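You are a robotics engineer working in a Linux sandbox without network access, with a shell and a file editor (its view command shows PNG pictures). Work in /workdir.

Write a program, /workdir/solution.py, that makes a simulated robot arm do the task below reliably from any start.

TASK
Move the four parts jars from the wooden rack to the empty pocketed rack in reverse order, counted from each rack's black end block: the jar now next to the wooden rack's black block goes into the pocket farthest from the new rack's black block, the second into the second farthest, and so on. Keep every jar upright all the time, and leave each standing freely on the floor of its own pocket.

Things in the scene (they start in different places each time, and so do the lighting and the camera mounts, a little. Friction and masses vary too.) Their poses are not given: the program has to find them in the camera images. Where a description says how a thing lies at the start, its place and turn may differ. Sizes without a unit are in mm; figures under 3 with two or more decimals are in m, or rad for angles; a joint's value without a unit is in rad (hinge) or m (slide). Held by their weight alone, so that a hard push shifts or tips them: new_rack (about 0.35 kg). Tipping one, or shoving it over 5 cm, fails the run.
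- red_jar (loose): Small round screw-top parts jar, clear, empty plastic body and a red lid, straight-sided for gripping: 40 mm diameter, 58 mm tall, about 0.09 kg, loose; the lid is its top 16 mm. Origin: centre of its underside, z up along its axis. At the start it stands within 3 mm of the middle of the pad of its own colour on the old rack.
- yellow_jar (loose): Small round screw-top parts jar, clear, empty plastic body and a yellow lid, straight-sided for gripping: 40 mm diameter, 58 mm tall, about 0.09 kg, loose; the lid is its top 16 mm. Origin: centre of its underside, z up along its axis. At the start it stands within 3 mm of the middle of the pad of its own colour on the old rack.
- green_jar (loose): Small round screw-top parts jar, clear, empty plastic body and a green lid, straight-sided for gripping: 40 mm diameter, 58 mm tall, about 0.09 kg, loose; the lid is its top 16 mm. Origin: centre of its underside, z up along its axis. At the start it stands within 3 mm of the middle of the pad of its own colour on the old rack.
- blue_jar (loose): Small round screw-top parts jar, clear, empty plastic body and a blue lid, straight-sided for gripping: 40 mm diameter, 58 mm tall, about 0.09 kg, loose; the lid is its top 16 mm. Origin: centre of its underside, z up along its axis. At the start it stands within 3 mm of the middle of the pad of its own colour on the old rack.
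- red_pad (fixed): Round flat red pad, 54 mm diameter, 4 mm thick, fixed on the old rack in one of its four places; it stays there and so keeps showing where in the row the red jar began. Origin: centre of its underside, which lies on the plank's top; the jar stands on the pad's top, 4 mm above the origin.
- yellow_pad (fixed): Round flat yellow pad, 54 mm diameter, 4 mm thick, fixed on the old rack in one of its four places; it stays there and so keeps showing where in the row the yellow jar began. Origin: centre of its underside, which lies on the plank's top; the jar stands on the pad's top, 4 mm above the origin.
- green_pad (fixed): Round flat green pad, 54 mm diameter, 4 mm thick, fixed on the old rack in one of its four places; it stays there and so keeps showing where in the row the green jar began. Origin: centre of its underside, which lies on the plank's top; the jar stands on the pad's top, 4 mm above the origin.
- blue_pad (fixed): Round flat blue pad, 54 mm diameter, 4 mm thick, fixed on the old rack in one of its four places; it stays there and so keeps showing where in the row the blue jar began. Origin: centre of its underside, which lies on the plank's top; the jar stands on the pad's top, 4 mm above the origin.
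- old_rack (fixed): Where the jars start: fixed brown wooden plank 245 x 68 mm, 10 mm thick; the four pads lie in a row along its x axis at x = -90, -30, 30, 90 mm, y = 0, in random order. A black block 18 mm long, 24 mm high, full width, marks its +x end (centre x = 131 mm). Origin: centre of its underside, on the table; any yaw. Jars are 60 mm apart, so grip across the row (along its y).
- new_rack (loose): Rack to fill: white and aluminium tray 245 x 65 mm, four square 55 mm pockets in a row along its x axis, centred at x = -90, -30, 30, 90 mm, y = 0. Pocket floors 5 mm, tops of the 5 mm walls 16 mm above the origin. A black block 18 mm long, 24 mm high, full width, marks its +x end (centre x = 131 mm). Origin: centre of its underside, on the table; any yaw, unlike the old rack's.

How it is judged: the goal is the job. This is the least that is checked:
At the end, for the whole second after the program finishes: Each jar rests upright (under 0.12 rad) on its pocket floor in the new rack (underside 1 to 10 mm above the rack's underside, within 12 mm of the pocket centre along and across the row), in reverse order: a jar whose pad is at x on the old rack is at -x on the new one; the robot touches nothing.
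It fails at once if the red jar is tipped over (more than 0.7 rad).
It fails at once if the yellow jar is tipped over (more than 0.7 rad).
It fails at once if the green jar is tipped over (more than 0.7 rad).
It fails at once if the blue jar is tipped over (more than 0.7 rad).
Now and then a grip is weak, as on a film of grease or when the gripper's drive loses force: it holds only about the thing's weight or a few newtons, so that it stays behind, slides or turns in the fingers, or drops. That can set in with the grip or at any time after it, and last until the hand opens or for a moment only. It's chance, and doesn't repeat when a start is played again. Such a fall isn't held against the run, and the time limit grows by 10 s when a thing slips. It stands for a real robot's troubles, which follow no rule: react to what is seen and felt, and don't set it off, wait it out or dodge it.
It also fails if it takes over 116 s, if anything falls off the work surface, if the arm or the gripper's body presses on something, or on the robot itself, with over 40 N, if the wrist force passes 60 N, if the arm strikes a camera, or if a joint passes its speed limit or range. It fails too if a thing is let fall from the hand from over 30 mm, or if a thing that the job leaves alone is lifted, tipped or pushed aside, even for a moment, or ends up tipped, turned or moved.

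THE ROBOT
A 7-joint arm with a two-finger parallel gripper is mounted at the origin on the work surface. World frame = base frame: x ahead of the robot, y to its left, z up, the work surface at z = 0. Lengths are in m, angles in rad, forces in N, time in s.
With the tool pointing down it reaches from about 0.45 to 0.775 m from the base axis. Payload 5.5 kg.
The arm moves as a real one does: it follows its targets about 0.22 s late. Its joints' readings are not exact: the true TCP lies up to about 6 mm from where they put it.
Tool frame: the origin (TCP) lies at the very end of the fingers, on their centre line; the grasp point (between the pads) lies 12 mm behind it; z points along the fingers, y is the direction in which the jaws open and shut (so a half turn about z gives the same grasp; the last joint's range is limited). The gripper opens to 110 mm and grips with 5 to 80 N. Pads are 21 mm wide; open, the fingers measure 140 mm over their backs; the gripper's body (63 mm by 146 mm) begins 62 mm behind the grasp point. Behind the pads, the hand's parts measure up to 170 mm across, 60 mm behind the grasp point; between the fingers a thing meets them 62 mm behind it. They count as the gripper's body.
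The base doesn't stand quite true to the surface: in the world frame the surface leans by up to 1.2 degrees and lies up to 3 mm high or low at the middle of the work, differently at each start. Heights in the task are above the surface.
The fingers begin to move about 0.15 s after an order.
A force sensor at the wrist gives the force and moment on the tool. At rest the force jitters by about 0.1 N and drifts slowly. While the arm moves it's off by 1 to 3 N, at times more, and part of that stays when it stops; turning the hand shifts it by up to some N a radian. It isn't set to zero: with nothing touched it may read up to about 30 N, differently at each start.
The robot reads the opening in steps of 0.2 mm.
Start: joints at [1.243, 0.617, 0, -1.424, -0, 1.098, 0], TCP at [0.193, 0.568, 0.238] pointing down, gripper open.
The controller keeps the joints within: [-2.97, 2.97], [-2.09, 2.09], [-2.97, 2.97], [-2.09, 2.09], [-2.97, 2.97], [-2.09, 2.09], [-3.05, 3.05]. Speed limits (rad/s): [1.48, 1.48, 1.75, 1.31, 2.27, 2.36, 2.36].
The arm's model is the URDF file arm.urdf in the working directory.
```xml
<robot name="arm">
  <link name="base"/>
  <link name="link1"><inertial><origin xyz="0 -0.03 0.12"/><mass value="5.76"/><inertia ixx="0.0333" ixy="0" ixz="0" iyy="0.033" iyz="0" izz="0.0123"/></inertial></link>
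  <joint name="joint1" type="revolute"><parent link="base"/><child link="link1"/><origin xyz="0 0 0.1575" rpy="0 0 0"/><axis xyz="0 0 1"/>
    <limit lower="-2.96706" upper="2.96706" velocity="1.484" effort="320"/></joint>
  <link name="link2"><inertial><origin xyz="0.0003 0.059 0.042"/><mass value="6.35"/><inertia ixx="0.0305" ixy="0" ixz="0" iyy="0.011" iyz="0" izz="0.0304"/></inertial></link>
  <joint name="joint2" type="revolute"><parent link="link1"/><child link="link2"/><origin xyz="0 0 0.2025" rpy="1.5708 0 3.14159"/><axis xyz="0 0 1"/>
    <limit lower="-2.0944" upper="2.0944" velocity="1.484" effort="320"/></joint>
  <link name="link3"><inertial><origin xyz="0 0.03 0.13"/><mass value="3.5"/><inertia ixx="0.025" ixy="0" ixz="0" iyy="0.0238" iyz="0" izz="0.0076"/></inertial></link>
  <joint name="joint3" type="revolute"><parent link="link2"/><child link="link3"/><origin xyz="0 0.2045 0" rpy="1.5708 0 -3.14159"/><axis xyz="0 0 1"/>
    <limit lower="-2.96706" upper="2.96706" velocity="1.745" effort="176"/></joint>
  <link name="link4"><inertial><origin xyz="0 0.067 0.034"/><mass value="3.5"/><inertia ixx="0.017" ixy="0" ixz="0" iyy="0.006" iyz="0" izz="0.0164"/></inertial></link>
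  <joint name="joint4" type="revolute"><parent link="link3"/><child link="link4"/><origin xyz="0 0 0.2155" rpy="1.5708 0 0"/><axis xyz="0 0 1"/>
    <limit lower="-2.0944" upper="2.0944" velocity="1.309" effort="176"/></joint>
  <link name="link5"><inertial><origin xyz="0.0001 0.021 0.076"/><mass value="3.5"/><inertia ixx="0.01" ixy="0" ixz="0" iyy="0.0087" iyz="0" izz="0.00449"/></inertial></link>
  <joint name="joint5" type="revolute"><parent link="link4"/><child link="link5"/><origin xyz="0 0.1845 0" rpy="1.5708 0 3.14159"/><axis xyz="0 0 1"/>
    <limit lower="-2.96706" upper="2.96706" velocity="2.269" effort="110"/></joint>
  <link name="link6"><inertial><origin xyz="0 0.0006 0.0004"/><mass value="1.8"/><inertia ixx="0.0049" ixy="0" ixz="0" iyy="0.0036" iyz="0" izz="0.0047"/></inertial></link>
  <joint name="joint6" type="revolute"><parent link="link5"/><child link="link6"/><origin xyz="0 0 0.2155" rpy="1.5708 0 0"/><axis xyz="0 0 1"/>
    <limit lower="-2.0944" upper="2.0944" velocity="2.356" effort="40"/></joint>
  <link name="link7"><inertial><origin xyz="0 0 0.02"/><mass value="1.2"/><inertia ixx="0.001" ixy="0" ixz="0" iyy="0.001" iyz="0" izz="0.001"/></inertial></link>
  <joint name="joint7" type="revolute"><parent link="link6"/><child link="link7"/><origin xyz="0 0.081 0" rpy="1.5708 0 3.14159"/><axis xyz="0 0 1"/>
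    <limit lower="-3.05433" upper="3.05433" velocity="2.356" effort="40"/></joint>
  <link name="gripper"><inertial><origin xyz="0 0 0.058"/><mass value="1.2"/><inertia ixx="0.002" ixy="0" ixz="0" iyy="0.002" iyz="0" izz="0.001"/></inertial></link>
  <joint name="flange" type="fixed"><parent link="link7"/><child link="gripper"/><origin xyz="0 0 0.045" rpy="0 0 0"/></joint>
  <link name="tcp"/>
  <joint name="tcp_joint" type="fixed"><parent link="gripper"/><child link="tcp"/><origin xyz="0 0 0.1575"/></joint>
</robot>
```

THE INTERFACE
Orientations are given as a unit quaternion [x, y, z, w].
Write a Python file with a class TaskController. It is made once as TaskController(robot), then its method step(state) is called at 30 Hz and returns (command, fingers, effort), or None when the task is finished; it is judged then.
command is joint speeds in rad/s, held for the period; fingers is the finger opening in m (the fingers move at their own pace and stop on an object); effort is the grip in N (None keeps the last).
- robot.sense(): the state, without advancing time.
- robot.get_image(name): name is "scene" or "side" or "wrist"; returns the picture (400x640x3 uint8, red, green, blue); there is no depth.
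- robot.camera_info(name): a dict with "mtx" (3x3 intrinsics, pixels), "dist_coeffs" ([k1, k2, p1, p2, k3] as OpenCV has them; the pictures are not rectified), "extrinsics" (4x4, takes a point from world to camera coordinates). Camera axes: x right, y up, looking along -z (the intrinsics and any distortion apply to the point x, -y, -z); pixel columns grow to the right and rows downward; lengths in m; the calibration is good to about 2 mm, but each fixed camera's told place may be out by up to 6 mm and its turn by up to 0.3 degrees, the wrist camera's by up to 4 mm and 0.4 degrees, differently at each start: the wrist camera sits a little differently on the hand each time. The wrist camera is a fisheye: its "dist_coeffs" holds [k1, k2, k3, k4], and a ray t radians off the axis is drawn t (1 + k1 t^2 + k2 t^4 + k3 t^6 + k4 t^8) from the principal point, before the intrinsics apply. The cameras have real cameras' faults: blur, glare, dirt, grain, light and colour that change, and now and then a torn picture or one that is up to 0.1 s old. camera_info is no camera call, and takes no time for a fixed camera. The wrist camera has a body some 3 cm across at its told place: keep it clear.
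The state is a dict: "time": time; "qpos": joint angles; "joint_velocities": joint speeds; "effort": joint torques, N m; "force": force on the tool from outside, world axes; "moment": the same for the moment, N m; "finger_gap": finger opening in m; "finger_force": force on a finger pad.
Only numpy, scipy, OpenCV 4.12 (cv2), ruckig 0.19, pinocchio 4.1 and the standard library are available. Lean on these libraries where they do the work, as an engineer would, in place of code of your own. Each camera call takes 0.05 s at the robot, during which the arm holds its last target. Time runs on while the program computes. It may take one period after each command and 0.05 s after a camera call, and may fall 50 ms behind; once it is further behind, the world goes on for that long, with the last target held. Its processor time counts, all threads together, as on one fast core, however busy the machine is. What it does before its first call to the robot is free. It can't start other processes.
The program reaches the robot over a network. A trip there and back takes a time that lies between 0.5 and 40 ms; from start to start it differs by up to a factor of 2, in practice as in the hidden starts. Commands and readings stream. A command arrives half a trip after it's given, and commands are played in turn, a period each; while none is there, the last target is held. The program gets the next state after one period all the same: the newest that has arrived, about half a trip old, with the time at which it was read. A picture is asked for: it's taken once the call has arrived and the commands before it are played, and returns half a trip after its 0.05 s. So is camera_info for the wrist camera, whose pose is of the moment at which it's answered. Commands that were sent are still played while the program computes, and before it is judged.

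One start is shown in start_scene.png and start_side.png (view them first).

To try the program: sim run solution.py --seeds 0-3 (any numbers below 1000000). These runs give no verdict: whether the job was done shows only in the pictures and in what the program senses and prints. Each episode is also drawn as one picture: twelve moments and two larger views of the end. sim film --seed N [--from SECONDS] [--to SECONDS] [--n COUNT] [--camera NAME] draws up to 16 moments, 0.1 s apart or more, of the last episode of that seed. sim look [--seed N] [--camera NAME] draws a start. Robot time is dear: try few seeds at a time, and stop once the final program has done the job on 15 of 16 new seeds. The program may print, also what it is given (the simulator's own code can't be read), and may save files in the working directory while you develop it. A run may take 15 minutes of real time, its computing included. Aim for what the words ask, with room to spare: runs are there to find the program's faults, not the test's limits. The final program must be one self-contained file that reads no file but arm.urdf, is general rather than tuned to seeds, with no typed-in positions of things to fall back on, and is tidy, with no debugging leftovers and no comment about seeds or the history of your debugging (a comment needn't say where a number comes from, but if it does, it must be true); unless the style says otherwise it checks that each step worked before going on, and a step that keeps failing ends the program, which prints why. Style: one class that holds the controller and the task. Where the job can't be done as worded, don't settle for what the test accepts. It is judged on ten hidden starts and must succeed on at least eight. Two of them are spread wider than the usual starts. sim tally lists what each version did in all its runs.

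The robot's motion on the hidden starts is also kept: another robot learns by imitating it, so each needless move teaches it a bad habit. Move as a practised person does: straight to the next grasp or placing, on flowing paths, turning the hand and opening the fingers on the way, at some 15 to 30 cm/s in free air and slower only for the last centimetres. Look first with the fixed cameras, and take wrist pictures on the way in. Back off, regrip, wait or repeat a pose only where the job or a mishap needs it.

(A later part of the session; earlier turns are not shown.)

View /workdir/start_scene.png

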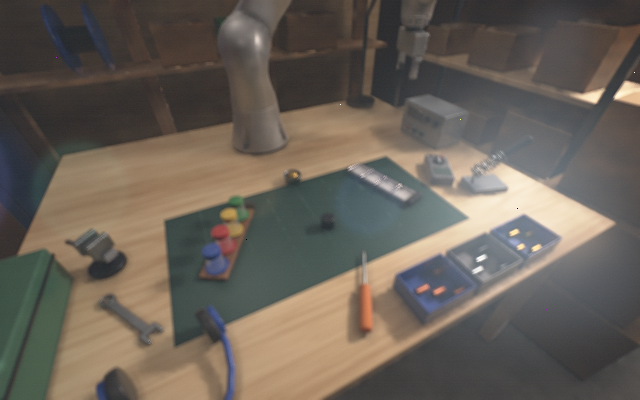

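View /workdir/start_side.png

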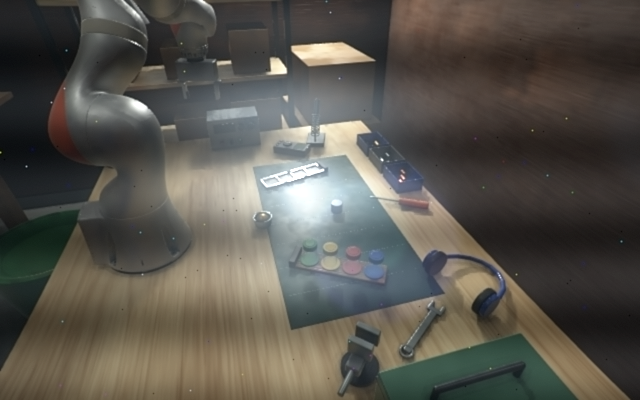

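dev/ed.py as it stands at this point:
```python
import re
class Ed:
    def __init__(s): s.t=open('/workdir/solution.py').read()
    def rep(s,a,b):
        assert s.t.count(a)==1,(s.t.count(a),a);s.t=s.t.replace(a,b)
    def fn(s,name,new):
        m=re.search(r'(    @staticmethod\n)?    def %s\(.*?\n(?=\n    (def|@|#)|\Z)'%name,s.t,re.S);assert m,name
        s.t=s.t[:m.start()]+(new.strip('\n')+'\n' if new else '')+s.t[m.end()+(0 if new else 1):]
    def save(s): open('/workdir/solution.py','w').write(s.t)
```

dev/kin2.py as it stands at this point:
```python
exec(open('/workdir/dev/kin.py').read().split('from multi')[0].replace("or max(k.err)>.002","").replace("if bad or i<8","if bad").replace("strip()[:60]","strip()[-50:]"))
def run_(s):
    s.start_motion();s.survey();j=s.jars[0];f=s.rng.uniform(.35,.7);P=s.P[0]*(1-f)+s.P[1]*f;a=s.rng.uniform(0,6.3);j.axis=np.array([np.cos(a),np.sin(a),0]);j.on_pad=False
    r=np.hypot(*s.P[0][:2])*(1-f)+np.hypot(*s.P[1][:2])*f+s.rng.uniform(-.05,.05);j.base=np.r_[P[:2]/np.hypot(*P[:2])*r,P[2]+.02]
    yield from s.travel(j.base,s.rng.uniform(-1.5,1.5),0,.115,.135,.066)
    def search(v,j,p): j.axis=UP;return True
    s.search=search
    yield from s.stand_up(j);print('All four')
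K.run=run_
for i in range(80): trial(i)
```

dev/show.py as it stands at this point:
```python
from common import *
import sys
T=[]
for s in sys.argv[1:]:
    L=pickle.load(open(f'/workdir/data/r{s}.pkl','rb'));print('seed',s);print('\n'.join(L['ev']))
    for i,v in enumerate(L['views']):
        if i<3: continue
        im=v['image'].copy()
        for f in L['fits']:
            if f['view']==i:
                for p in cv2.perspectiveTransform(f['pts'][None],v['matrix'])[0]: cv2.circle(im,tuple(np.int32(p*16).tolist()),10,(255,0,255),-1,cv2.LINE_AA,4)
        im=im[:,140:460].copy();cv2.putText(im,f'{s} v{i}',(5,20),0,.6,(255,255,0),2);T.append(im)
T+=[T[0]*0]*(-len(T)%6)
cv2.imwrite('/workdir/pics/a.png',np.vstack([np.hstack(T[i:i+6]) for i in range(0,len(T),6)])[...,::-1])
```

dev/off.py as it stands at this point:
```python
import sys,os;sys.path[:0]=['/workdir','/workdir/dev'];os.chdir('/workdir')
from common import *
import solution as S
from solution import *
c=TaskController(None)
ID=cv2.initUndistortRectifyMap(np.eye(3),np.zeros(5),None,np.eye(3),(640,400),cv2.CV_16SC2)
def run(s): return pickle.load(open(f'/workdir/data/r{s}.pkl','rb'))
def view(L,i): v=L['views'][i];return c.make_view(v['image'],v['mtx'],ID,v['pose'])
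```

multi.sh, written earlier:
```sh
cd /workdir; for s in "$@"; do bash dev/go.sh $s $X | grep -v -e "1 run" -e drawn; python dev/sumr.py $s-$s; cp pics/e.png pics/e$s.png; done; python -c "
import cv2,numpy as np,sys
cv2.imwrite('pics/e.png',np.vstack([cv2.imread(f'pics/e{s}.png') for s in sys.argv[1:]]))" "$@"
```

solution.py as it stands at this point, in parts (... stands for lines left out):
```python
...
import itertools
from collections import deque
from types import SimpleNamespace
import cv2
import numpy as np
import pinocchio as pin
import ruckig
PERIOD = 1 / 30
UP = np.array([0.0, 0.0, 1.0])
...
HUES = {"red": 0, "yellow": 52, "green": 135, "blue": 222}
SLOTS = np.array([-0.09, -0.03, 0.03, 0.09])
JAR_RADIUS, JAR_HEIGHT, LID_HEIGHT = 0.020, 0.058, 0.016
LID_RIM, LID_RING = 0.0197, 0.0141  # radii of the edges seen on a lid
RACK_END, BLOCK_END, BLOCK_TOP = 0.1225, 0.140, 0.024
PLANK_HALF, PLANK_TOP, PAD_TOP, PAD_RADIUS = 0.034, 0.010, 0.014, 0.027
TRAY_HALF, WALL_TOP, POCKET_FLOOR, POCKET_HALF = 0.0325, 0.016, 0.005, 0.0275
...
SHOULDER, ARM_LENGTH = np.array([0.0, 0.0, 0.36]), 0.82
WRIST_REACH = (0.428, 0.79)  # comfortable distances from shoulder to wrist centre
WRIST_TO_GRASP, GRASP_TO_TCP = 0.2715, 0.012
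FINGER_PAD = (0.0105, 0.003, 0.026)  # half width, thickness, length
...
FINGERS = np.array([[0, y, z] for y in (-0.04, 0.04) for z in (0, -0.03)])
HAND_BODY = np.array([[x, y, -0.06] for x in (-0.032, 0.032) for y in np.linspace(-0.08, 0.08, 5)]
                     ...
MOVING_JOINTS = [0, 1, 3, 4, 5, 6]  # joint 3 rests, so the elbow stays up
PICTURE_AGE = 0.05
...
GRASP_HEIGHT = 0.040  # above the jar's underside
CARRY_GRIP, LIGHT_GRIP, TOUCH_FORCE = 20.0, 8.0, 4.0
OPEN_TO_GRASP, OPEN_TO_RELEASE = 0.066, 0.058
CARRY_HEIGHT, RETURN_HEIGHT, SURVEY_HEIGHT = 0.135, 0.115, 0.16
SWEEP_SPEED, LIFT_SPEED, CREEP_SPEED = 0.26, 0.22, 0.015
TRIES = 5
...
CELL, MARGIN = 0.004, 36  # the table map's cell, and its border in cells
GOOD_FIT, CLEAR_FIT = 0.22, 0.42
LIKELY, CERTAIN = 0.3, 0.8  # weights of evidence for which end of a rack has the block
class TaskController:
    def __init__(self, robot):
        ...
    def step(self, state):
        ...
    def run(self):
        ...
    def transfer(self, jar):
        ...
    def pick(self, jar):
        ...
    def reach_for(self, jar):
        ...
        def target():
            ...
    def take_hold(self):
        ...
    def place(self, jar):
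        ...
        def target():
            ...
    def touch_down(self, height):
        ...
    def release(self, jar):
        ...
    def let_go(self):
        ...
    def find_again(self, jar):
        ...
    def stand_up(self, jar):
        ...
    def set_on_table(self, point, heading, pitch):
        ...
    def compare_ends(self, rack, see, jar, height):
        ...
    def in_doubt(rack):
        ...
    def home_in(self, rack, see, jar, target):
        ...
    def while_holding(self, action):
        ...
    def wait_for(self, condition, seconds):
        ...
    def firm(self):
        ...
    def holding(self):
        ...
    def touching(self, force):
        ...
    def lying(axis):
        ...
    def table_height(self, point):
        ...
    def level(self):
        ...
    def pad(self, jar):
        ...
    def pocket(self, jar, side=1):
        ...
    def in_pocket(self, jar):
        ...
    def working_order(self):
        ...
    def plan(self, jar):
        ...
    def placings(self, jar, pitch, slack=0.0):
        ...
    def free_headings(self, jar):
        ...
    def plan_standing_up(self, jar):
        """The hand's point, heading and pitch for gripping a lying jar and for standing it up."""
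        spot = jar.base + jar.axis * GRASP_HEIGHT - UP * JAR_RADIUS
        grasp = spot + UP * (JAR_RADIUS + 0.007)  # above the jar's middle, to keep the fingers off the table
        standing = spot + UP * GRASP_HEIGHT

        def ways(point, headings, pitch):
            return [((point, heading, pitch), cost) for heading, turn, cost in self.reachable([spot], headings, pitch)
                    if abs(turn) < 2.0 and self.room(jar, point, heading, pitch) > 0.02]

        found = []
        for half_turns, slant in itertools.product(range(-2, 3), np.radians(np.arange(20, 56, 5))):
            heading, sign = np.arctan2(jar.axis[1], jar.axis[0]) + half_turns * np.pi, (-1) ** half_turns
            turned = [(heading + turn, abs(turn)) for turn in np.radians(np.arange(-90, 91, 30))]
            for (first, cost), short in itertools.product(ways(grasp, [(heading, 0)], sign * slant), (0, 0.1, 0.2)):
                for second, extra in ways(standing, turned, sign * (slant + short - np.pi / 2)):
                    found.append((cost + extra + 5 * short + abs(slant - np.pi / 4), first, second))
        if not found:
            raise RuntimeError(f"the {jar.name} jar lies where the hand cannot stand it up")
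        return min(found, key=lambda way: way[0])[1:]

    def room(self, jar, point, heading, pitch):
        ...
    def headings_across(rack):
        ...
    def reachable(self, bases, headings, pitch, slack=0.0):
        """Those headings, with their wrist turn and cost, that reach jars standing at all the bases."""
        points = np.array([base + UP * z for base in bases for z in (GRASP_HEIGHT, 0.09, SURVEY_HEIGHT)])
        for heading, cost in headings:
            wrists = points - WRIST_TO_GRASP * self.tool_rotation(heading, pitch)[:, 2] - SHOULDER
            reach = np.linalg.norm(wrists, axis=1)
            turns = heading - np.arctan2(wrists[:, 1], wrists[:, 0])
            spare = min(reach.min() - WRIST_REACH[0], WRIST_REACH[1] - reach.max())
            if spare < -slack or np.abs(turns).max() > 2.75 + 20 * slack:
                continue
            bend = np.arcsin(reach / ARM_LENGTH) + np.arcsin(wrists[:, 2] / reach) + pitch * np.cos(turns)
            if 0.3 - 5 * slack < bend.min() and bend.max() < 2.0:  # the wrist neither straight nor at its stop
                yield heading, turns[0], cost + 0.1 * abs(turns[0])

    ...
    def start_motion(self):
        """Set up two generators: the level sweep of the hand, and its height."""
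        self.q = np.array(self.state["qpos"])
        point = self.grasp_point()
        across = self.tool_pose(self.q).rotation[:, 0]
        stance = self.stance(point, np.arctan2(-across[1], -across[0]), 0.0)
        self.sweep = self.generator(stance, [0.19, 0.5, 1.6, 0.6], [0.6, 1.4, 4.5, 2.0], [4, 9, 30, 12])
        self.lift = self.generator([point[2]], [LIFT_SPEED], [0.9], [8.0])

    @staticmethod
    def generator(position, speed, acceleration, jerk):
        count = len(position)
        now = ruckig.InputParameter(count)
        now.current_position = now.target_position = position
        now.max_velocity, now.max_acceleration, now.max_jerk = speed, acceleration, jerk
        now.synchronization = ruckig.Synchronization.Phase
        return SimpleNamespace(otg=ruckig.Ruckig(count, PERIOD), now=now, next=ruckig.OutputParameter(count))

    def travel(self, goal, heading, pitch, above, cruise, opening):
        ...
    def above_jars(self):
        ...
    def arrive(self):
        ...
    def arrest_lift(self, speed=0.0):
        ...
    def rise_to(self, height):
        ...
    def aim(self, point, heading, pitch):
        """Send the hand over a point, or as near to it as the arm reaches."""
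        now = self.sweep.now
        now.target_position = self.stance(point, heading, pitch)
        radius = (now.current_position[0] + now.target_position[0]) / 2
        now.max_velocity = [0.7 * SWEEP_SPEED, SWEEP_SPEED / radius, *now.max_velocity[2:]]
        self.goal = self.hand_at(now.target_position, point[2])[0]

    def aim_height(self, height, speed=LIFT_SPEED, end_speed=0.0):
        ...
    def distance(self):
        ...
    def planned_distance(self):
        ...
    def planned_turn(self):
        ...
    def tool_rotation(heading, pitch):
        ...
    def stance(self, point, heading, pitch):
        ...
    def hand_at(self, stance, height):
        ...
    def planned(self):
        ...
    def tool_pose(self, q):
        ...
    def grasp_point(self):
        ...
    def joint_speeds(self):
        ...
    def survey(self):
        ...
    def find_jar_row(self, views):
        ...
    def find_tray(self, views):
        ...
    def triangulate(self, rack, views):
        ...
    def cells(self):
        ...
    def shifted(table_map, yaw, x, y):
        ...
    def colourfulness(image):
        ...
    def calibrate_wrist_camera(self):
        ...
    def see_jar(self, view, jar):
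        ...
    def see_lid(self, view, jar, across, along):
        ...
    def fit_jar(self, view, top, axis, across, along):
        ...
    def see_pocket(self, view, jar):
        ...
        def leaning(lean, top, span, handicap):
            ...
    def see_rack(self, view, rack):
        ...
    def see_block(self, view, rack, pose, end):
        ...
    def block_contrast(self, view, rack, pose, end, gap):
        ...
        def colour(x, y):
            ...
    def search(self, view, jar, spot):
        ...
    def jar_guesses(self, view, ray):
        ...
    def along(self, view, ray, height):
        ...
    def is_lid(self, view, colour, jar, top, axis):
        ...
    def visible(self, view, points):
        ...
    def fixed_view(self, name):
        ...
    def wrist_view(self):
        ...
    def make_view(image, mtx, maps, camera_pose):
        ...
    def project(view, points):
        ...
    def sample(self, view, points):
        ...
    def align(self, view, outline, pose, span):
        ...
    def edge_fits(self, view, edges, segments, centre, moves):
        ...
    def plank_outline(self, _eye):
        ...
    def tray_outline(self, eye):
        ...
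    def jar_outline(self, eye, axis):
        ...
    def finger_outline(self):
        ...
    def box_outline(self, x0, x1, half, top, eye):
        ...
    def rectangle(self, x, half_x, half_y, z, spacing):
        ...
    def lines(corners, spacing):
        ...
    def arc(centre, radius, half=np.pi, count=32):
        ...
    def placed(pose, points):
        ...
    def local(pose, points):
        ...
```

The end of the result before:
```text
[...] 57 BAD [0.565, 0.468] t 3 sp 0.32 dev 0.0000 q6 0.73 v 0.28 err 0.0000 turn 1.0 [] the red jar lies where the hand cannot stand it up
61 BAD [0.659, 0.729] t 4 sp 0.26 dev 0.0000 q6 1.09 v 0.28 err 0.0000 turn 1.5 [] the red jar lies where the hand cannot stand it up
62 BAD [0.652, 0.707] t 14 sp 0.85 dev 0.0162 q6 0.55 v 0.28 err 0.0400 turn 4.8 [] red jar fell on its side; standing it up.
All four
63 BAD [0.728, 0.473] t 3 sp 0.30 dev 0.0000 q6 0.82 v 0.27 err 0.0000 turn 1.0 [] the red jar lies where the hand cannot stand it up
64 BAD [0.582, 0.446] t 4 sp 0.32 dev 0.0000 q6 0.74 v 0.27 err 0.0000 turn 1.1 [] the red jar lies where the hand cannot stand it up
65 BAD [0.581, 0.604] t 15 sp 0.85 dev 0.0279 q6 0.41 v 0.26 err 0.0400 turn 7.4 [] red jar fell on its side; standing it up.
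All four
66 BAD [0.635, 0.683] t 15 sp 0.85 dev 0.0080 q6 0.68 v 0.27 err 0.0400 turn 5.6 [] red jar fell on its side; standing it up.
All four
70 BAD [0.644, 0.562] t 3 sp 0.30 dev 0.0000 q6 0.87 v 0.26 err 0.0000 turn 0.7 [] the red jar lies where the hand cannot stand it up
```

```bash
cd /workdir/dev; python - <<'E'
from ed import *
e=Ed()
e.rep('''        now.max_velocity = [0.7 * SWEEP_SPEED, SWEEP_SPEED / radius, *now.max_velocity[2:]]
''','''        slant = max(abs(pitch), abs(now.current_position[3]))  # a slanted hand turns with two joints
        now.max_velocity = [0.7 * SWEEP_SPEED, SWEEP_SPEED / radius, TURN_SPEED / (1 + 1.5 * slant), PITCH_SPEED]
''')
e.rep("TRIES = 5","TURN_SPEED, PITCH_SPEED = 1.6, 0.6\nTRIES = 5")
e.rep("self.generator(stance, [0.19, 0.5, 1.6, 0.6], [0.6","self.generator(stance, [0.6")
e.rep("self.generator([point[2]], [LIFT_SPEED], [0.9], [8.0])","self.generator([point[2]], [0.9], [8.0])\n        self.aim(point, heading, 0.0)\n        self.aim_height(point[2])")
e.rep("        stance = self.stance(point, np.arctan2(-across[1], -across[0]), 0.0)\n        self.sweep = self.generator(stance,","        heading = np.arctan2(-across[1], -across[0])\n        self.sweep = self.generator(self.stance(point, heading, 0.0),")
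e.rep("generator(position, speed, acceleration, jerk)","generator(position, acceleration, jerk)")
e.rep("now.max_velocity, now.max_acceleration, now.max_jerk = speed, acceleration, jerk","now.max_acceleration, now.max_jerk = acceleration, jerk")
e.rep('''            if 0.3 - 5 * slack < bend.min() and bend.max() < 2.0:  # the wrist neither straight nor at its stop''','''            off_straight = np.hypot(bend, pitch * np.sin(turns)).min()  # a straight wrist is singular
            if 0 < bend.min() and bend.max() < 2.0 and off_straight > 0.3 - 5 * slack:''')
e.save()
E
OMP_NUM_THREADS=1 python kin2.py > k.txt; grep -c cannot k.txt; grep BAD k.txt | grep -v cannot; OMP_NUM_THREADS=1 python kin.py | grep -e BAD -e rror | head; cd ..;  X=dev/drop.py bash dev/multi.sh 12;  python dev/show.py 12| grep -e DROP -e LOST -e search -e touch -e seed -e inhand
```

```text
18
3 BAD [0.493, 0.554] t 17 sp 0.85 dev 0.0007 q6 0.24 v 0.28 err 0.0400 turn 8.9 [] red jar fell on its side; standing it up.
22 BAD [0.482, 0.726] t 15 sp 0.85 dev 0.0000 q6 0.51 v 0.26 err 0.0400 turn 5.9 [] red jar fell on its side; standing it up.
42 BAD [0.556, 0.722] t 15 sp 0.85 dev 0.0080 q6 0.35 v 0.28 err 0.0400 turn 5.9 [] red jar fell on its side; standing it up.
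55 BAD [0.69, 0.653] t 15 sp 0.85 dev 0.0096 q6 0.35 v 0.27 err 0.0400 turn 5.3 [] red jar fell on its side; standing it up.
63 BAD [0.728, 0.473] t 16 sp 0.85 dev 0.0035 q6 0.26 v 0.27 err 0.0400 turn 7.5 [] red jar fell on its side; standing it up.
65 BAD [0.581, 0.604] t 17 sp 0.85 dev 0.0005 q6 0.29 v 0.26 err 0.0400 turn 7.8 [] red jar fell on its side; standing it up.
seed 12: ran (92.55 s, 5.95 s of it while the program computed)
   {'wrist_N': 17.15, 'joint_speed': 0.77}
    The blue jar is not where it should be; looking for it.
    The blue jar fell on its side; standing it up.
    The green jar is not where it should be; looking for it.
    The green jar fell on its side; standing it up.
    The yellow jar is not where it should be; looking for it.
    The yellow jar fell on its side; standing it up.
    The red jar is not where it should be; looking for it.
    Stopped: the red jar is nowhere to be seen
12 views 36 survey ['-0.71'] ['-0.25'] blk 0.62 0.67 0.03 0.09 | minfit rack 0.53 lid 0.39 hand 0.41 | touch 6.3 -2.0 6.5 -0.7 7.7 0.8 | lean {'0.00', '-0.00'} pitch ['0.', '-0.', '-0.', '-0.', '-0.', '0.', '0.']
seed 12
8.53 DROP
8.96 LOST [ 596.7 -197.5  136.9]
10.29 v5 search True [ 627.4 -193.3   20.7] [85.  52.7  0. ]
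10.62 v6 search True [ 628.3 -192.7   20.7] [84.6 53.3  0. ]
19.02 touch True 6.3
20.12 LOST [ 662.3 -171.4  113.8]
22.29 v7 search True [ 657.2 -173.6    0.1] [  0.   0. 100.]
22.46 v8 search True [ 657.  -174.2    0.1] [  0.   0. 100.]
26.74 inhand [-0.4  0.2 37.6] -0.00 inf -3.11 -1.20
27.38 inhand [-0.7  0.2 36.9] 0.00 2.8 -3.11 -2.40
28.60 touch True -2.0
35.07 DROP
35.50 LOST [609.9 -85.6 138.1]
36.87 v14 search True [ 635.6 -137.9   22.2] [ 93.  -36.7   0. ]
37.23 v15 search True [ 635.9 -137.4   22.2] [ 93.  -36.8   0. ]
45.04 touch True 6.5
46.14 LOST [ 673.2 -152.2  115. ]
48.27 v16 search True [ 663.6 -159.5    2.4] [  0.   0. 100.]
48.46 v17 search True [ 663.3 -159.9    2.3] [  0.   0. 100.]
52.90 inhand [-0.   0.1 39.2] -0.00 1.1 -3.11 -2.40
54.08 touch True -0.7
58.88 DROP
59.32 LOST [ 463.4 -270.6  122.5]
60.78 v22 search True [ 488.  -299.6   22.5] [ 91.2 -41.1   0. ]
61.27 v23 search True [ 488.1 -299.    22.5] [ 91.2 -40.9   0. ]
70.39 touch False 7.7
71.46 LOST [ 524.7 -315.5  114.1]
73.24 v24 search True [ 517.2 -318.7    2.5] [  0.   0. 100.]
73.45 v25 search True [ 516.9 -319.2    2.5] [  0.   0. 100.]
78.53 inhand [-0.4  0.  39.5] -0.00 1.0 -3.11 -2.40
79.48 touch True 0.8
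84.98 DROP
85.42 LOST [561.5  47.9 140. ]
86.67 v30 search False [ 481.7 -222.5   19. ] [  0.   0. 100.]
87.33 v31 search False [ 481.7 -222.5   19. ] [  0.   0. 100.]
87.88 v32 search False [ 481.7 -222.5   19. ] [  0.   0. 100.]
89.31 v33 search False [ 481.7 -222.5   19. ] [  0.   0. 100.]
89.92 v34 search False [ 481.7 -222.5   19. ] [  0.   0. 100.]
90.45 v35 search False [ 481.7 -222.5   19. ] [  0.   0. 100.]
```

```bash
cd /workdir; sim film --seed 12 --from 11 --to 24 --n 12 --camera side; cp $(ls -t pics/part_* | head -1) pics/b.png; python - <<'E'
import sys;sys.path.insert(0,'dev')
from off import *
cv2.imwrite('pics/a.png',np.hstack([run(12)['views'][i]['image'] for i in(22,31,34)])[...,::-1])
E
```

View /workdir/pics/a.png

View /workdir/pics/b.png

```text
picture: /workdir/pics/part_1_12.png
```

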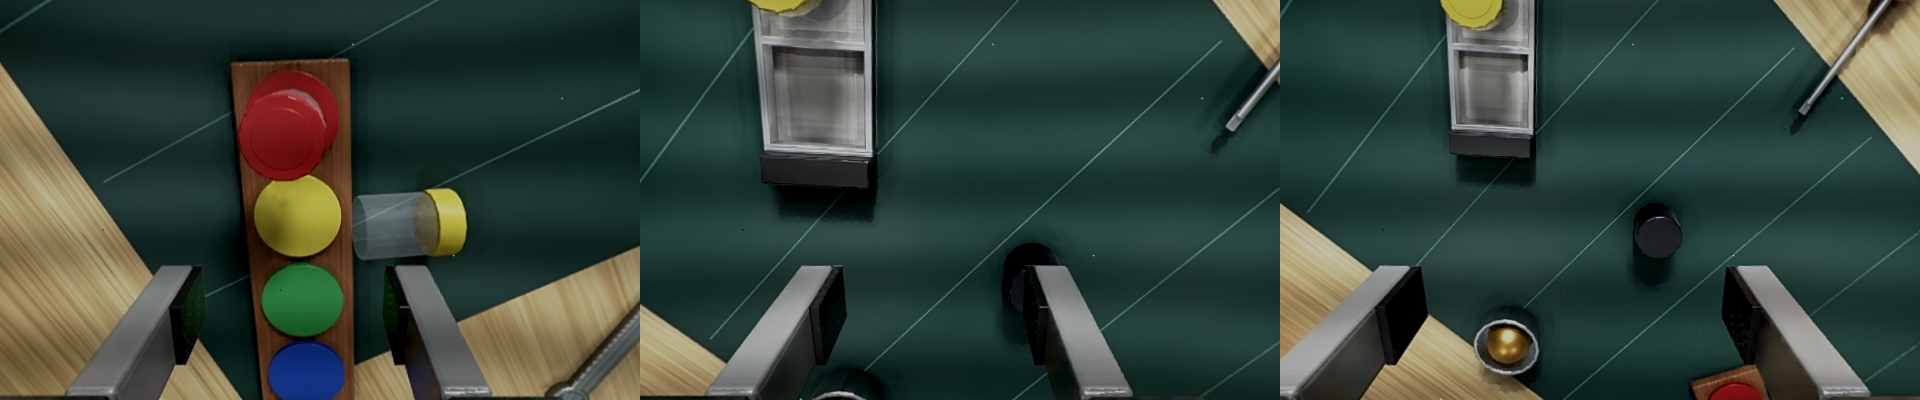

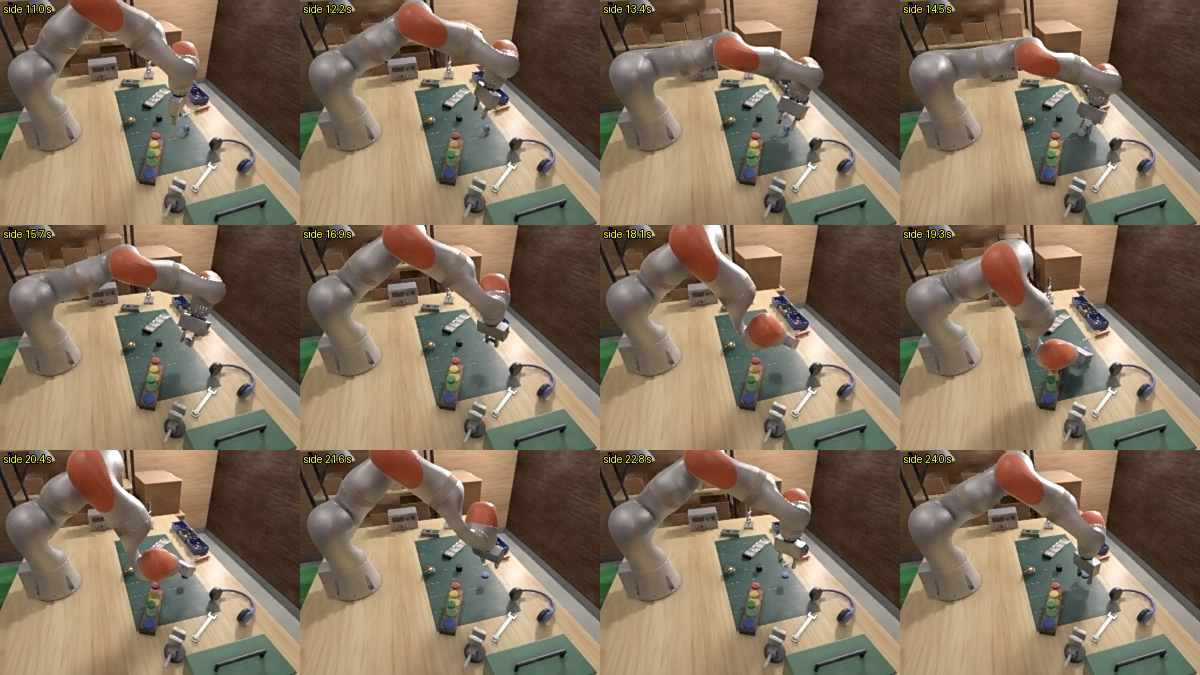

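```bash
cd /workdir; python - <<'E'
import sys;sys.path.insert(0,'dev')
from off import *
cv2.imwrite('pics/a.png',np.hstack(run(12)['end'][:2])[...,::-1])
E
```

View /workdir/pics/a.png

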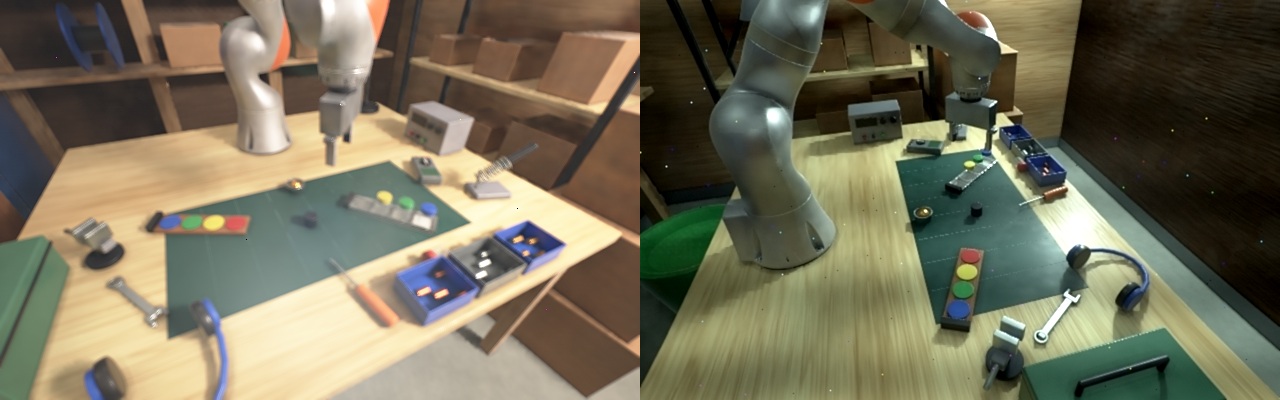

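```bash
cd /workdir; sed -i 's/standing = spot + UP \* GRASP_HEIGHT/standing = spot + UP * (GRASP_HEIGHT + 0.004)/' solution.py; sed -n 1,480p solution.py; awk 'length>120' solution.py; wc -l solution.py; cat > dev/prof.py <<'E'
from off import *
im=np.full((300*len(sys.argv[1:]),1900,3),255,np.uint8)
for k,s in enumerate(sys.argv[1:]):
    L=run(s);t=np.array([x['time'] for x in L['st']]);P=np.array(L['pl']);v=np.linalg.norm(np.diff(P[:,3:6],axis=0),axis=1)/np.diff(t)
    for y,col in((v,(0,0,255)),(P[1:,5],(255,0,0)),(np.array([x['finger_gap'] for x in L['st']])[1:],(0,150,0))): cv2.polylines(im,[np.int32(np.c_[t[1:]*90,300*k+290-y*850])],False,col,1,cv2.LINE_AA)
cv2.imwrite('pics/a.png',im)
E
python dev/prof.py 10 22
```

View /workdir/pics/a.png

```text
"""Move four jars from the wooden rack into the pocketed rack in reverse order.

The fixed cameras find both racks roughly. Wrist pictures taken on the way in fix each jar
and pocket by fitting their known outlines to the picture's edges. The task is a generator
that yields once per control period while Ruckig steers the hand to the latest target.

The pose of a thing is [x, y, z, yaw]. The hand is placed by its grasp point, its heading
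(the horizontal direction from the fingers to the wrist camera) and its pitch about the jaw
axis. The pitch stays the same from grasp to release, which keeps the jar upright.
"""
import itertools
from collections import deque
from types import SimpleNamespace

import cv2
import numpy as np
import pinocchio as pin
import ruckig

PERIOD = 1 / 30
UP = np.array([0.0, 0.0, 1.0])

# The things
HUES = {"red": 0, "yellow": 52, "green": 135, "blue": 222}
SLOTS = np.array([-0.09, -0.03, 0.03, 0.09])
JAR_RADIUS, JAR_HEIGHT, LID_HEIGHT = 0.020, 0.058, 0.016
LID_RIM, LID_RING = 0.0197, 0.0141  # radii of the edges seen on a lid
RACK_END, BLOCK_END, BLOCK_TOP = 0.1225, 0.140, 0.024
PLANK_HALF, PLANK_TOP, PAD_TOP, PAD_RADIUS = 0.034, 0.010, 0.014, 0.027
TRAY_HALF, WALL_TOP, POCKET_FLOOR, POCKET_HALF = 0.0325, 0.016, 0.005, 0.0275

# The robot
SHOULDER, ARM_LENGTH = np.array([0.0, 0.0, 0.36]), 0.82
WRIST_REACH = (0.428, 0.79)  # comfortable distances from shoulder to wrist centre
WRIST_TO_GRASP, GRASP_TO_TCP = 0.2715, 0.012
FINGER_PAD = (0.0105, 0.003, 0.026)  # half width, thickness, length
# Points on the fingers, the gripper's body and the wrist camera, about the grasp point in tool axes
FINGERS = np.array([[0, y, z] for y in (-0.04, 0.04) for z in (0, -0.03)])
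HAND_BODY = np.array([[x, y, -0.06] for x in (-0.032, 0.032) for y in np.linspace(-0.08, 0.08, 5)]
                     + [[-0.095, -0.01, -0.12]])
MOVING_JOINTS = [0, 1, 3, 4, 5, 6]  # joint 3 rests, so the elbow stays up
PICTURE_AGE = 0.05

# The handling
GRASP_HEIGHT = 0.040  # above the jar's underside
CARRY_GRIP, LIGHT_GRIP, TOUCH_FORCE = 20.0, 8.0, 4.0
OPEN_TO_GRASP, OPEN_TO_RELEASE = 0.066, 0.058
CARRY_HEIGHT, RETURN_HEIGHT, SURVEY_HEIGHT = 0.135, 0.115, 0.16
SWEEP_SPEED, LIFT_SPEED, CREEP_SPEED = 0.26, 0.22, 0.015
TURN_SPEED, PITCH_SPEED = 1.6, 0.6
TRIES = 5

# The seeing
CELL, MARGIN = 0.004, 36  # the table map's cell, and its border in cells
GOOD_FIT, CLEAR_FIT = 0.22, 0.42
LIKELY, CERTAIN = 0.3, 0.8  # weights of evidence for which end of a rack has the block


class TaskController:
    def __init__(self, robot):
        cv2.setNumThreads(1)
        self.robot = robot
        self.model = pin.buildModelFromUrdf("arm.urdf")
        self.data = self.model.createData()
        self.tcp = self.model.getFrameId("tcp")
        x, y = np.meshgrid(np.arange(0.16, 0.94, CELL), np.arange(-0.64, 0.64, CELL), indexing="ij")
        self.table = np.dstack([x, y, 0 * x])
        self.forces = deque(maxlen=15)
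        self.opening, self.grip = OPEN_TO_GRASP, CARRY_GRIP
        self.script = self.run()

    def step(self, state):
        self.state = state
        self.forces.append(state["force"][2])
        try:
            next(self.script)
        except StopIteration:
            return None
        except RuntimeError as reason:
            print(f"Stopped: {reason}")
            return None
        return self.joint_speeds(), self.opening, self.grip

    # ------------------------------------------------------------------ the task

    def run(self):
        self.start_motion()
        self.calibrate_wrist_camera()
        self.survey()
        for jar in self.working_order():
            yield from self.transfer(jar)
        self.aim_height(self.level() + RETURN_HEIGHT)
        while self.grasp_point()[2] < self.level() + RETURN_HEIGHT - 0.01:
            yield
        print("All four jars stand in their pockets.")

    def transfer(self, jar):
        """Bring one jar to its pocket, fetching it again if it slips away."""
        for _ in range(TRIES):
            if (yield from self.pick(jar)) and (yield from self.while_holding(self.place(jar))):
                if (yield from self.release(jar)):
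                    return
            print(f"The {jar.name} jar is not where it should be; looking for it.")
            yield from self.find_again(jar)
            if self.lying(jar.axis):
                yield from self.stand_up(jar)
            if self.in_pocket(jar):
                return
        raise RuntimeError(f"the {jar.name} jar is not in its pocket after {TRIES} tries")

    def pick(self, jar):
        """Go to the jar, correct the aim on the way down and grip. Tells whether it is held."""
        yield from self.reach_for(jar)
        if self.in_doubt(self.old):
            yield from self.compare_ends(self.old, self.see_jar, jar, SURVEY_HEIGHT)
            yield from self.reach_for(jar)
        self.old.settled = True
        self.aim_height(self.goal[2])
        while self.grasp_point()[2] > self.goal[2] + 0.003 or self.distance() > 0.002:
            if self.touching(2 * TOUCH_FORCE):
                return False
            yield
        jar.in_hand, jar.pitch = self.planned()[1].T @ (jar.base - self.goal), self.sweep.now.target_position[3]
        jar.on_pad = False
        return (yield from self.take_hold())

    def reach_for(self, jar):
        plan = self.plan(jar)
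        if plan is None:
            raise RuntimeError(f"no grasp of the {jar.name} jar reaches its pocket")
        skew = plan.heading - self.old.pose[3]

        def target():
            return jar.base + jar.axis * GRASP_HEIGHT, self.old.pose[3] + skew, plan.pitch

        above, cruise = (0.035, RETURN_HEIGHT) if self.old.seen else (0.06, SURVEY_HEIGHT)
        yield from self.travel(*target(), above, cruise, OPEN_TO_GRASP)
        yield from self.home_in(self.old, self.see_jar, jar, target)

    def take_hold(self):
        """Grip and start to lift, but set down and grip anew if the grip feels weak.

        The lift is only called off so early that a sliding jar cannot leave the fingers.
        """
        height = self.goal[2]
        for _ in range(TRIES):
            self.opening, self.grip = 0.0, CARRY_GRIP
            if (yield from self.wait_for(self.firm, 0.6)):
                self.aim_height(self.level() + CARRY_HEIGHT)
                while self.firm() and self.planned()[0][2] < height + 0.025:
                    yield
            if self.firm() or not self.holding():
                return self.holding()
            print("The grip is weak; gripping again.")
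            self.grip = LIGHT_GRIP
            self.arrest_lift()
            self.aim_height(height)
            yield from itertools.repeat(None, 10)
            yield from self.wait_for(lambda: self.grasp_point()[2] < height + 0.002, 1.5)
            yield from self.let_go()
        raise RuntimeError("the grip stays weak")

    def place(self, jar):
        """Carry the jar over its pocket and lower it until it rests on the floor."""
        _, _, turn, pitch = self.sweep.now.current_position
        ways = [(cost + abs(way - turn), heading) for heading, way, cost in self.placings(jar, pitch, slack=0.008)]
        if not ways:
            raise RuntimeError(f"the {jar.name} jar's pocket is out of reach")
        skew = min(ways)[1] - self.new.pose[3]

        def target():
            heading = self.new.pose[3] + skew
            return self.pocket(jar) - self.tool_rotation(heading, jar.pitch) @ jar.in_hand, heading, jar.pitch

        yield from self.travel(*target(), 0.035 if self.new.seen else 0.05, CARRY_HEIGHT, 0.0)
        for _ in range(TRIES):
            yield from self.home_in(self.new, self.see_pocket, jar, target)
            if self.in_doubt(self.new):
                yield from self.compare_ends(self.new, self.see_pocket, jar, CARRY_HEIGHT)
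                yield from self.travel(*target(), 0.035, CARRY_HEIGHT, 0.0)
                continue
            self.new.settled = True
            if (yield from self.touch_down(self.goal[2])):
                return
            print(f"The {jar.name} jar met something above the pocket floor; trying again.")
            yield from self.rise_to(self.goal[2] + 0.05)
        raise RuntimeError(f"the {jar.name} jar does not go into its pocket")

    def touch_down(self, height):
        """Lower the hand until the jar bears on something. Tells whether that is at the given height.

        The grip is eased on the way, so that the fingers slide on the jar rather than press it down.
        """
        self.aim_height(height + 0.002, end_speed=-CREEP_SPEED)
        while not self.touching(TOUCH_FORCE) and self.grasp_point()[2] > height - 0.007:
            to_go = self.planned()[0][2] - height
            if to_go < 0.008:
                self.grip = LIGHT_GRIP
            if to_go < 0.003:
                self.aim_height(height - 0.01, speed=CREEP_SPEED)
            yield
        reached = self.grasp_point()[2]
        self.aim_height(reached)
        return reached < height + 0.007

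    def release(self, jar):
        """Let go. Tells whether the jar stands in its pocket: by sight, or in glare by the touch felt."""
        felt = self.touching(TOUCH_FORCE)
        yield from self.let_go()
        jar.base, jar.axis = self.pocket(jar), UP
        return self.in_pocket(jar) if self.see_lid(self.wrist_view(), jar, 0.008, 0.003) else felt

    def let_go(self):
        self.opening = OPEN_TO_RELEASE
        if not (yield from self.wait_for(lambda: self.state["finger_gap"] > 2 * JAR_RADIUS + 0.005, 2.0)):
            raise RuntimeError("the fingers do not open")

    def find_again(self, jar):
        """Look down on the place where the jar left the hand, from higher up if need be."""
        _, bearing, turn, _ = self.sweep.now.current_position
        spot, pitch = self.grasp_point(), self.sweep.now.target_position[3]
        if self.planned()[0][2] < spot[2] - 0.001:
            self.arrest_lift(LIFT_SPEED)  # shut fingers must not come down on the jar
        for height, opening in ((CARRY_HEIGHT, OPEN_TO_GRASP), (0.22, 0.11)):
            self.opening = opening
            yield from self.travel(np.r_[spot[:2], self.level() + height], bearing + turn, pitch, 0.0, height, opening)
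            yield from self.arrive()
            for _ in range(3):
                before = jar.base
                if self.search(self.wrist_view(), jar, spot) and np.linalg.norm(jar.base - before) < 0.008:
                    jar.on_pad = np.linalg.norm((jar.base - self.pad(jar))[:2]) < 0.005
                    return
                yield
        raise RuntimeError(f"the {jar.name} jar is nowhere to be seen")

    def stand_up(self, jar):
        """Grip a fallen jar slantwise from its lid end, swing the hand over and stand it where it lay."""
        for _ in range(2):
            print(f"The {jar.name} jar fell on its side; standing it up.")
            grasp, standing = self.plan_standing_up(jar)
            yield from self.travel(*grasp, 0.04, CARRY_HEIGHT, OPEN_TO_GRASP)
            yield from self.wait_for(lambda: self.distance() < 0.002, 2.0)
            self.aim_height(self.goal[2], speed=0.06)
            yield from self.wait_for(lambda: self.grasp_point()[2] < self.goal[2] + 0.002, 2.0)
            if (yield from self.take_hold()):
                yield from self.rise_to(self.level() + RETURN_HEIGHT)
                if (yield from self.while_holding(self.set_on_table(*standing))):
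                    yield from self.let_go()
            self.arrest_lift()
            yield from self.rise_to(self.level() + RETURN_HEIGHT)
            self.aim(*standing[:2], 0.0)
            yield from self.find_again(jar)
            if not self.lying(jar.axis):
                return
        raise RuntimeError(f"the {jar.name} jar cannot be stood up")

    def set_on_table(self, point, heading, pitch):
        self.aim(point, heading, pitch)
        yield from self.wait_for(lambda: abs(self.sweep.now.current_position[3] - pitch) < 0.02, 6.0)
        yield from self.touch_down(point[2])

    def compare_ends(self, rack, see, jar, height):
        """Settle where the block is by looking across the rack, which shows both ends at once."""
        print("It is not clear which end has the black block; taking a better look.")
        _, bearing, turn, pitch = self.sweep.now.current_position
        goal = np.r_[rack.pose[:2], self.level() + height]
        yield from self.travel(goal, bearing + turn - np.copysign(np.pi / 2, turn), pitch, 0.0, height, self.opening)
        yield from self.arrive()
        for _ in range(3):
            see(self.wrist_view(), jar)
        rack.settled = True

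    @staticmethod
    def in_doubt(rack):
        return not (rack.settled or abs(rack.block) > CERTAIN or rack.block * rack.first_guess > LIKELY)

    def home_in(self, rack, see, jar, target):
        """Take wrist pictures on the way in and re-aim, until one bears out the estimate before it.

        `see` tells how far a picture moved the estimate, or None if it shows nothing of use.
        """
        for _ in range(3 * TRIES):
            while self.distance() > (0.003 if rack.seen else 0.015):
                yield
            change = see(self.wrist_view(), jar)
            if change is not None:
                self.aim(*target())
                if change < 0.004 and self.planned_distance() < 0.008:
                    return
            yield from itertools.repeat(None, 3)
        raise RuntimeError(f"the wrist camera gives no steady aim for the {jar.name} jar")

    def while_holding(self, action):
        """Run an action for as long as a jar is between the fingers. Tells whether it stayed there."""
        for _ in action:
            yield
            if not self.holding():
                return False
        return True

    def wait_for(self, condition, seconds):
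        deadline = self.state["time"] + seconds
        while not condition() and self.state["time"] < deadline:
            yield
        return condition()

    def firm(self):
        return self.holding() and self.state["finger_force"] > 0.7 * CARRY_GRIP

    def holding(self):
        return abs(self.state["finger_gap"] - 2 * JAR_RADIUS) < 0.005

    def touching(self, force):
        return self.forces[-1] - np.median(self.forces) > force

    @staticmethod
    def lying(axis):
        return axis[2] < 0.5

    def table_height(self, point):
        nearness = [1 / (0.01 + np.linalg.norm(rack.pose[:2] - point[:2])) for rack in (self.old, self.new)]
        return np.average([self.old.pose[2], self.new.pose[2]], weights=nearness)

    def level(self):
        """The height of the table under the higher rack."""
        return max(self.old.pose[2], self.new.pose[2])

    def pad(self, jar):
        return self.placed(self.old.pose, [jar.slot, 0, PAD_TOP])

    def pocket(self, jar, side=1):
        """The middle of the floor of the jar's pocket, or with side -1 of the mirrored pocket."""
        x = -side * jar.slot * np.sign(self.old.block) * np.sign(self.new.block)
        return self.placed(self.new.pose, [x, 0, POCKET_FLOOR])

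    def in_pocket(self, jar):
        offset = self.local(np.r_[self.pocket(jar), self.new.pose[3]], jar.base)
        return np.abs(offset).max() < 0.01 and jar.axis[2] > 0.99

    # ------------------------------------------------------------------ choosing grasps

    def working_order(self):
        """Work along the row from the end that needs the least turning of the hand."""
        first, last = (self.plan(jar) for jar in (self.jars[0], self.jars[-1]))
        forward = last is None or (first is not None and first.cost <= last.cost)
        return self.jars if forward else self.jars[::-1]

    def plan(self, jar):
        """The least costly heading for picking the jar, with a pitch that also reaches its pocket."""
        now = self.sweep.now.current_position[2]
        picks = self.headings_across(self.old) if jar.on_pad else self.free_headings(jar)
        best = None
        for pitch in sorted(np.radians(np.arange(-27, 28, 3)), key=abs):
            if best and best.cost < 12 * abs(pitch):
                break
            pairs = itertools.product(self.reachable([jar.base], picks, pitch), self.placings(jar, pitch))
            for (heading, turn_a, cost_a), (_, turn_b, cost_b) in pairs:
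                cost = abs(turn_a - now) + abs(turn_b - turn_a) + cost_a + cost_b + 12 * abs(pitch)
                if best is None or cost < best.cost:
                    best = SimpleNamespace(heading=heading, pitch=pitch, cost=cost)
        return best

    def placings(self, jar, pitch, slack=0.0):
        """The ways to reach the jar's pocket with a given pitch.

        While a block's end is in doubt the mirrored pocket must be in reach too. To check the new
        rack's block the camera should be over that rack's end, or the held jar hides it.
        """
        pockets = [self.pocket(jar)]
        if self.in_doubt(self.old) or self.in_doubt(self.new):
            pockets.append(self.pocket(jar, -1))
        blind = 0 if self.new.settled else 4 if self.in_doubt(self.new) else 0.5
        x, y, _ = pockets[0] - self.new.pose[:3]
        headings = [(heading, cost + blind * (x * np.cos(heading) + y * np.sin(heading) < 0))
                    for heading, cost in self.headings_across(self.new)]
        return self.reachable(pockets, headings, pitch, slack)

    def free_headings(self, jar):
        """Headings for a jar that has strayed, costing more the nearer the hand comes to other jars."""
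        grasp = jar.base + jar.axis * GRASP_HEIGHT
        rooms = [(heading, self.room(jar, grasp, heading, 0.0))
                 for heading in self.old.pose[3] + np.radians(np.arange(-360, 181, 15))]
        return [(heading, 200 * max(0.04 - room, 0)) for heading, room in rooms if room > 0.015]

    def plan_standing_up(self, jar):
        """The hand's point, heading and pitch for gripping a lying jar and for standing it up."""
        spot = jar.base + jar.axis * GRASP_HEIGHT - UP * JAR_RADIUS
        grasp = spot + UP * (JAR_RADIUS + 0.007)  # above the jar's middle, to keep the fingers off the table
        standing = spot + UP * (GRASP_HEIGHT + 0.004)

        def ways(point, headings, pitch):
            return [((point, heading, pitch), cost) for heading, turn, cost in self.reachable([spot], headings, pitch)
                    if abs(turn) < 2.0 and self.room(jar, point, heading, pitch) > 0.02]

        found = []
        for half_turns, slant in itertools.product(range(-2, 3), np.radians(np.arange(20, 56, 5))):
            heading, sign = np.arctan2(jar.axis[1], jar.axis[0]) + half_turns * np.pi, (-1) ** half_turns
            turned = [(heading + turn, abs(turn)) for turn in np.radians(np.arange(-90, 91, 30))]
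            for (first, cost), short in itertools.product(ways(grasp, [(heading, 0)], sign * slant), (0, 0.1, 0.2)):
                for second, extra in ways(standing, turned, sign * (slant + short - np.pi / 2)):
                    found.append((cost + extra + 5 * short + abs(slant - np.pi / 4), first, second))
        if not found:
            raise RuntimeError(f"the {jar.name} jar lies where the hand cannot stand it up")
        return min(found, key=lambda way: way[0])[1:]

    def room(self, jar, point, heading, pitch):
        """The level gap between the hand's low parts and the other jars; none if its body is near the table."""
        parts = point + np.vstack([FINGERS, HAND_BODY]) @ self.tool_rotation(heading, pitch).T
        if parts[len(FINGERS):, 2].min() < self.table_height(point) + 0.04:
            return 0.0
        gaps = [np.linalg.norm((part - other.base)[:2]) - JAR_RADIUS for other in self.jars if other is not jar
                for part in parts if part[2] < other.base[2] + JAR_HEIGHT + 0.015]
        return min(gaps, default=np.inf)

    @staticmethod
    def headings_across(rack):
        """Headings that put the jaws across the rack's row, each with the cost of its skew."""
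        return [(rack.pose[3] + half_turns * np.pi + skew, 16 * abs(skew))
                for half_turns in range(-2, 2) for skew in (0, -0.25, 0.25, -0.5, 0.5)]

    def reachable(self, bases, headings, pitch, slack=0.0):
        """Those headings, with their wrist turn and cost, that reach jars standing at all the bases."""
        points = np.array([base + UP * z for base in bases for z in (GRASP_HEIGHT, 0.09, SURVEY_HEIGHT)])
        for heading, cost in headings:
            wrists = points - WRIST_TO_GRASP * self.tool_rotation(heading, pitch)[:, 2] - SHOULDER
            reach = np.linalg.norm(wrists, axis=1)
            turns = heading - np.arctan2(wrists[:, 1], wrists[:, 0])
            spare = min(reach.min() - WRIST_REACH[0], WRIST_REACH[1] - reach.max())
            if spare < -slack or np.abs(turns).max() > 2.75 + 20 * slack:
                continue
            bend = np.arcsin(reach / ARM_LENGTH) + np.arcsin(wrists[:, 2] / reach) + pitch * np.cos(turns)
            off_straight = np.hypot(bend, pitch * np.sin(turns)).min()  # a straight wrist is singular
            if 0 < bend.min() and bend.max() < 2.0 and off_straight > 0.3 - 5 * slack:
                yield heading, turns[0], cost + 0.1 * abs(turns[0])

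    # ------------------------------------------------------------------ moving

    def start_motion(self):
        """Set up two generators: the level sweep of the hand, and its height."""
        self.q = np.array(self.state["qpos"])
        point = self.grasp_point()
        across = self.tool_pose(self.q).rotation[:, 0]
        heading = np.arctan2(-across[1], -across[0])
        self.sweep = self.generator(self.stance(point, heading, 0.0), [0.6, 1.4, 4.5, 2.0], [4, 9, 30, 12])
        self.lift = self.generator([point[2]], [0.9], [8.0])
        self.aim(point, heading, 0.0)
        self.aim_height(point[2])

    @staticmethod
    def generator(position, acceleration, jerk):
        count = len(position)
        now = ruckig.InputParameter(count)
        now.current_position = now.target_position = position
        now.max_acceleration, now.max_jerk = acceleration, jerk
        now.synchronization = ruckig.Synchronization.Phase
        return SimpleNamespace(otg=ruckig.Ruckig(count, PERIOD), now=now, next=ruckig.OutputParameter(count))

    def travel(self, goal, heading, pitch, above, cruise, opening):
        """Arch up and over to the goal. Returns as the hand starts down to a height above it."""
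        self.aim_height(self.level() + cruise)
        while not self.above_jars():
            yield
        self.opening = opening
        self.aim(goal, heading, pitch)
        drop = self.lift.now.current_position[0] - self.level() - cruise
        if drop > 0.01:
            slope = drop / max(self.planned_distance(), drop)
            self.aim_height(self.level() + cruise, speed=LIFT_SPEED * slope)
        while self.planned_distance() > 0.012 or self.planned_turn() > 0.15:
            yield
        self.aim_height(goal[2] + above)

    def above_jars(self):
        return self.lift.now.current_position[0] > self.level() + PAD_TOP + JAR_HEIGHT + GRASP_TO_TCP

    def arrive(self):
        yield from self.wait_for(lambda: np.linalg.norm(self.grasp_point() - self.goal) < 0.005, 2.0)

    def arrest_lift(self, speed=0.0):
        """Restart the height generator where the hand is, so that the hand does not run on."""
989 solution.py
```

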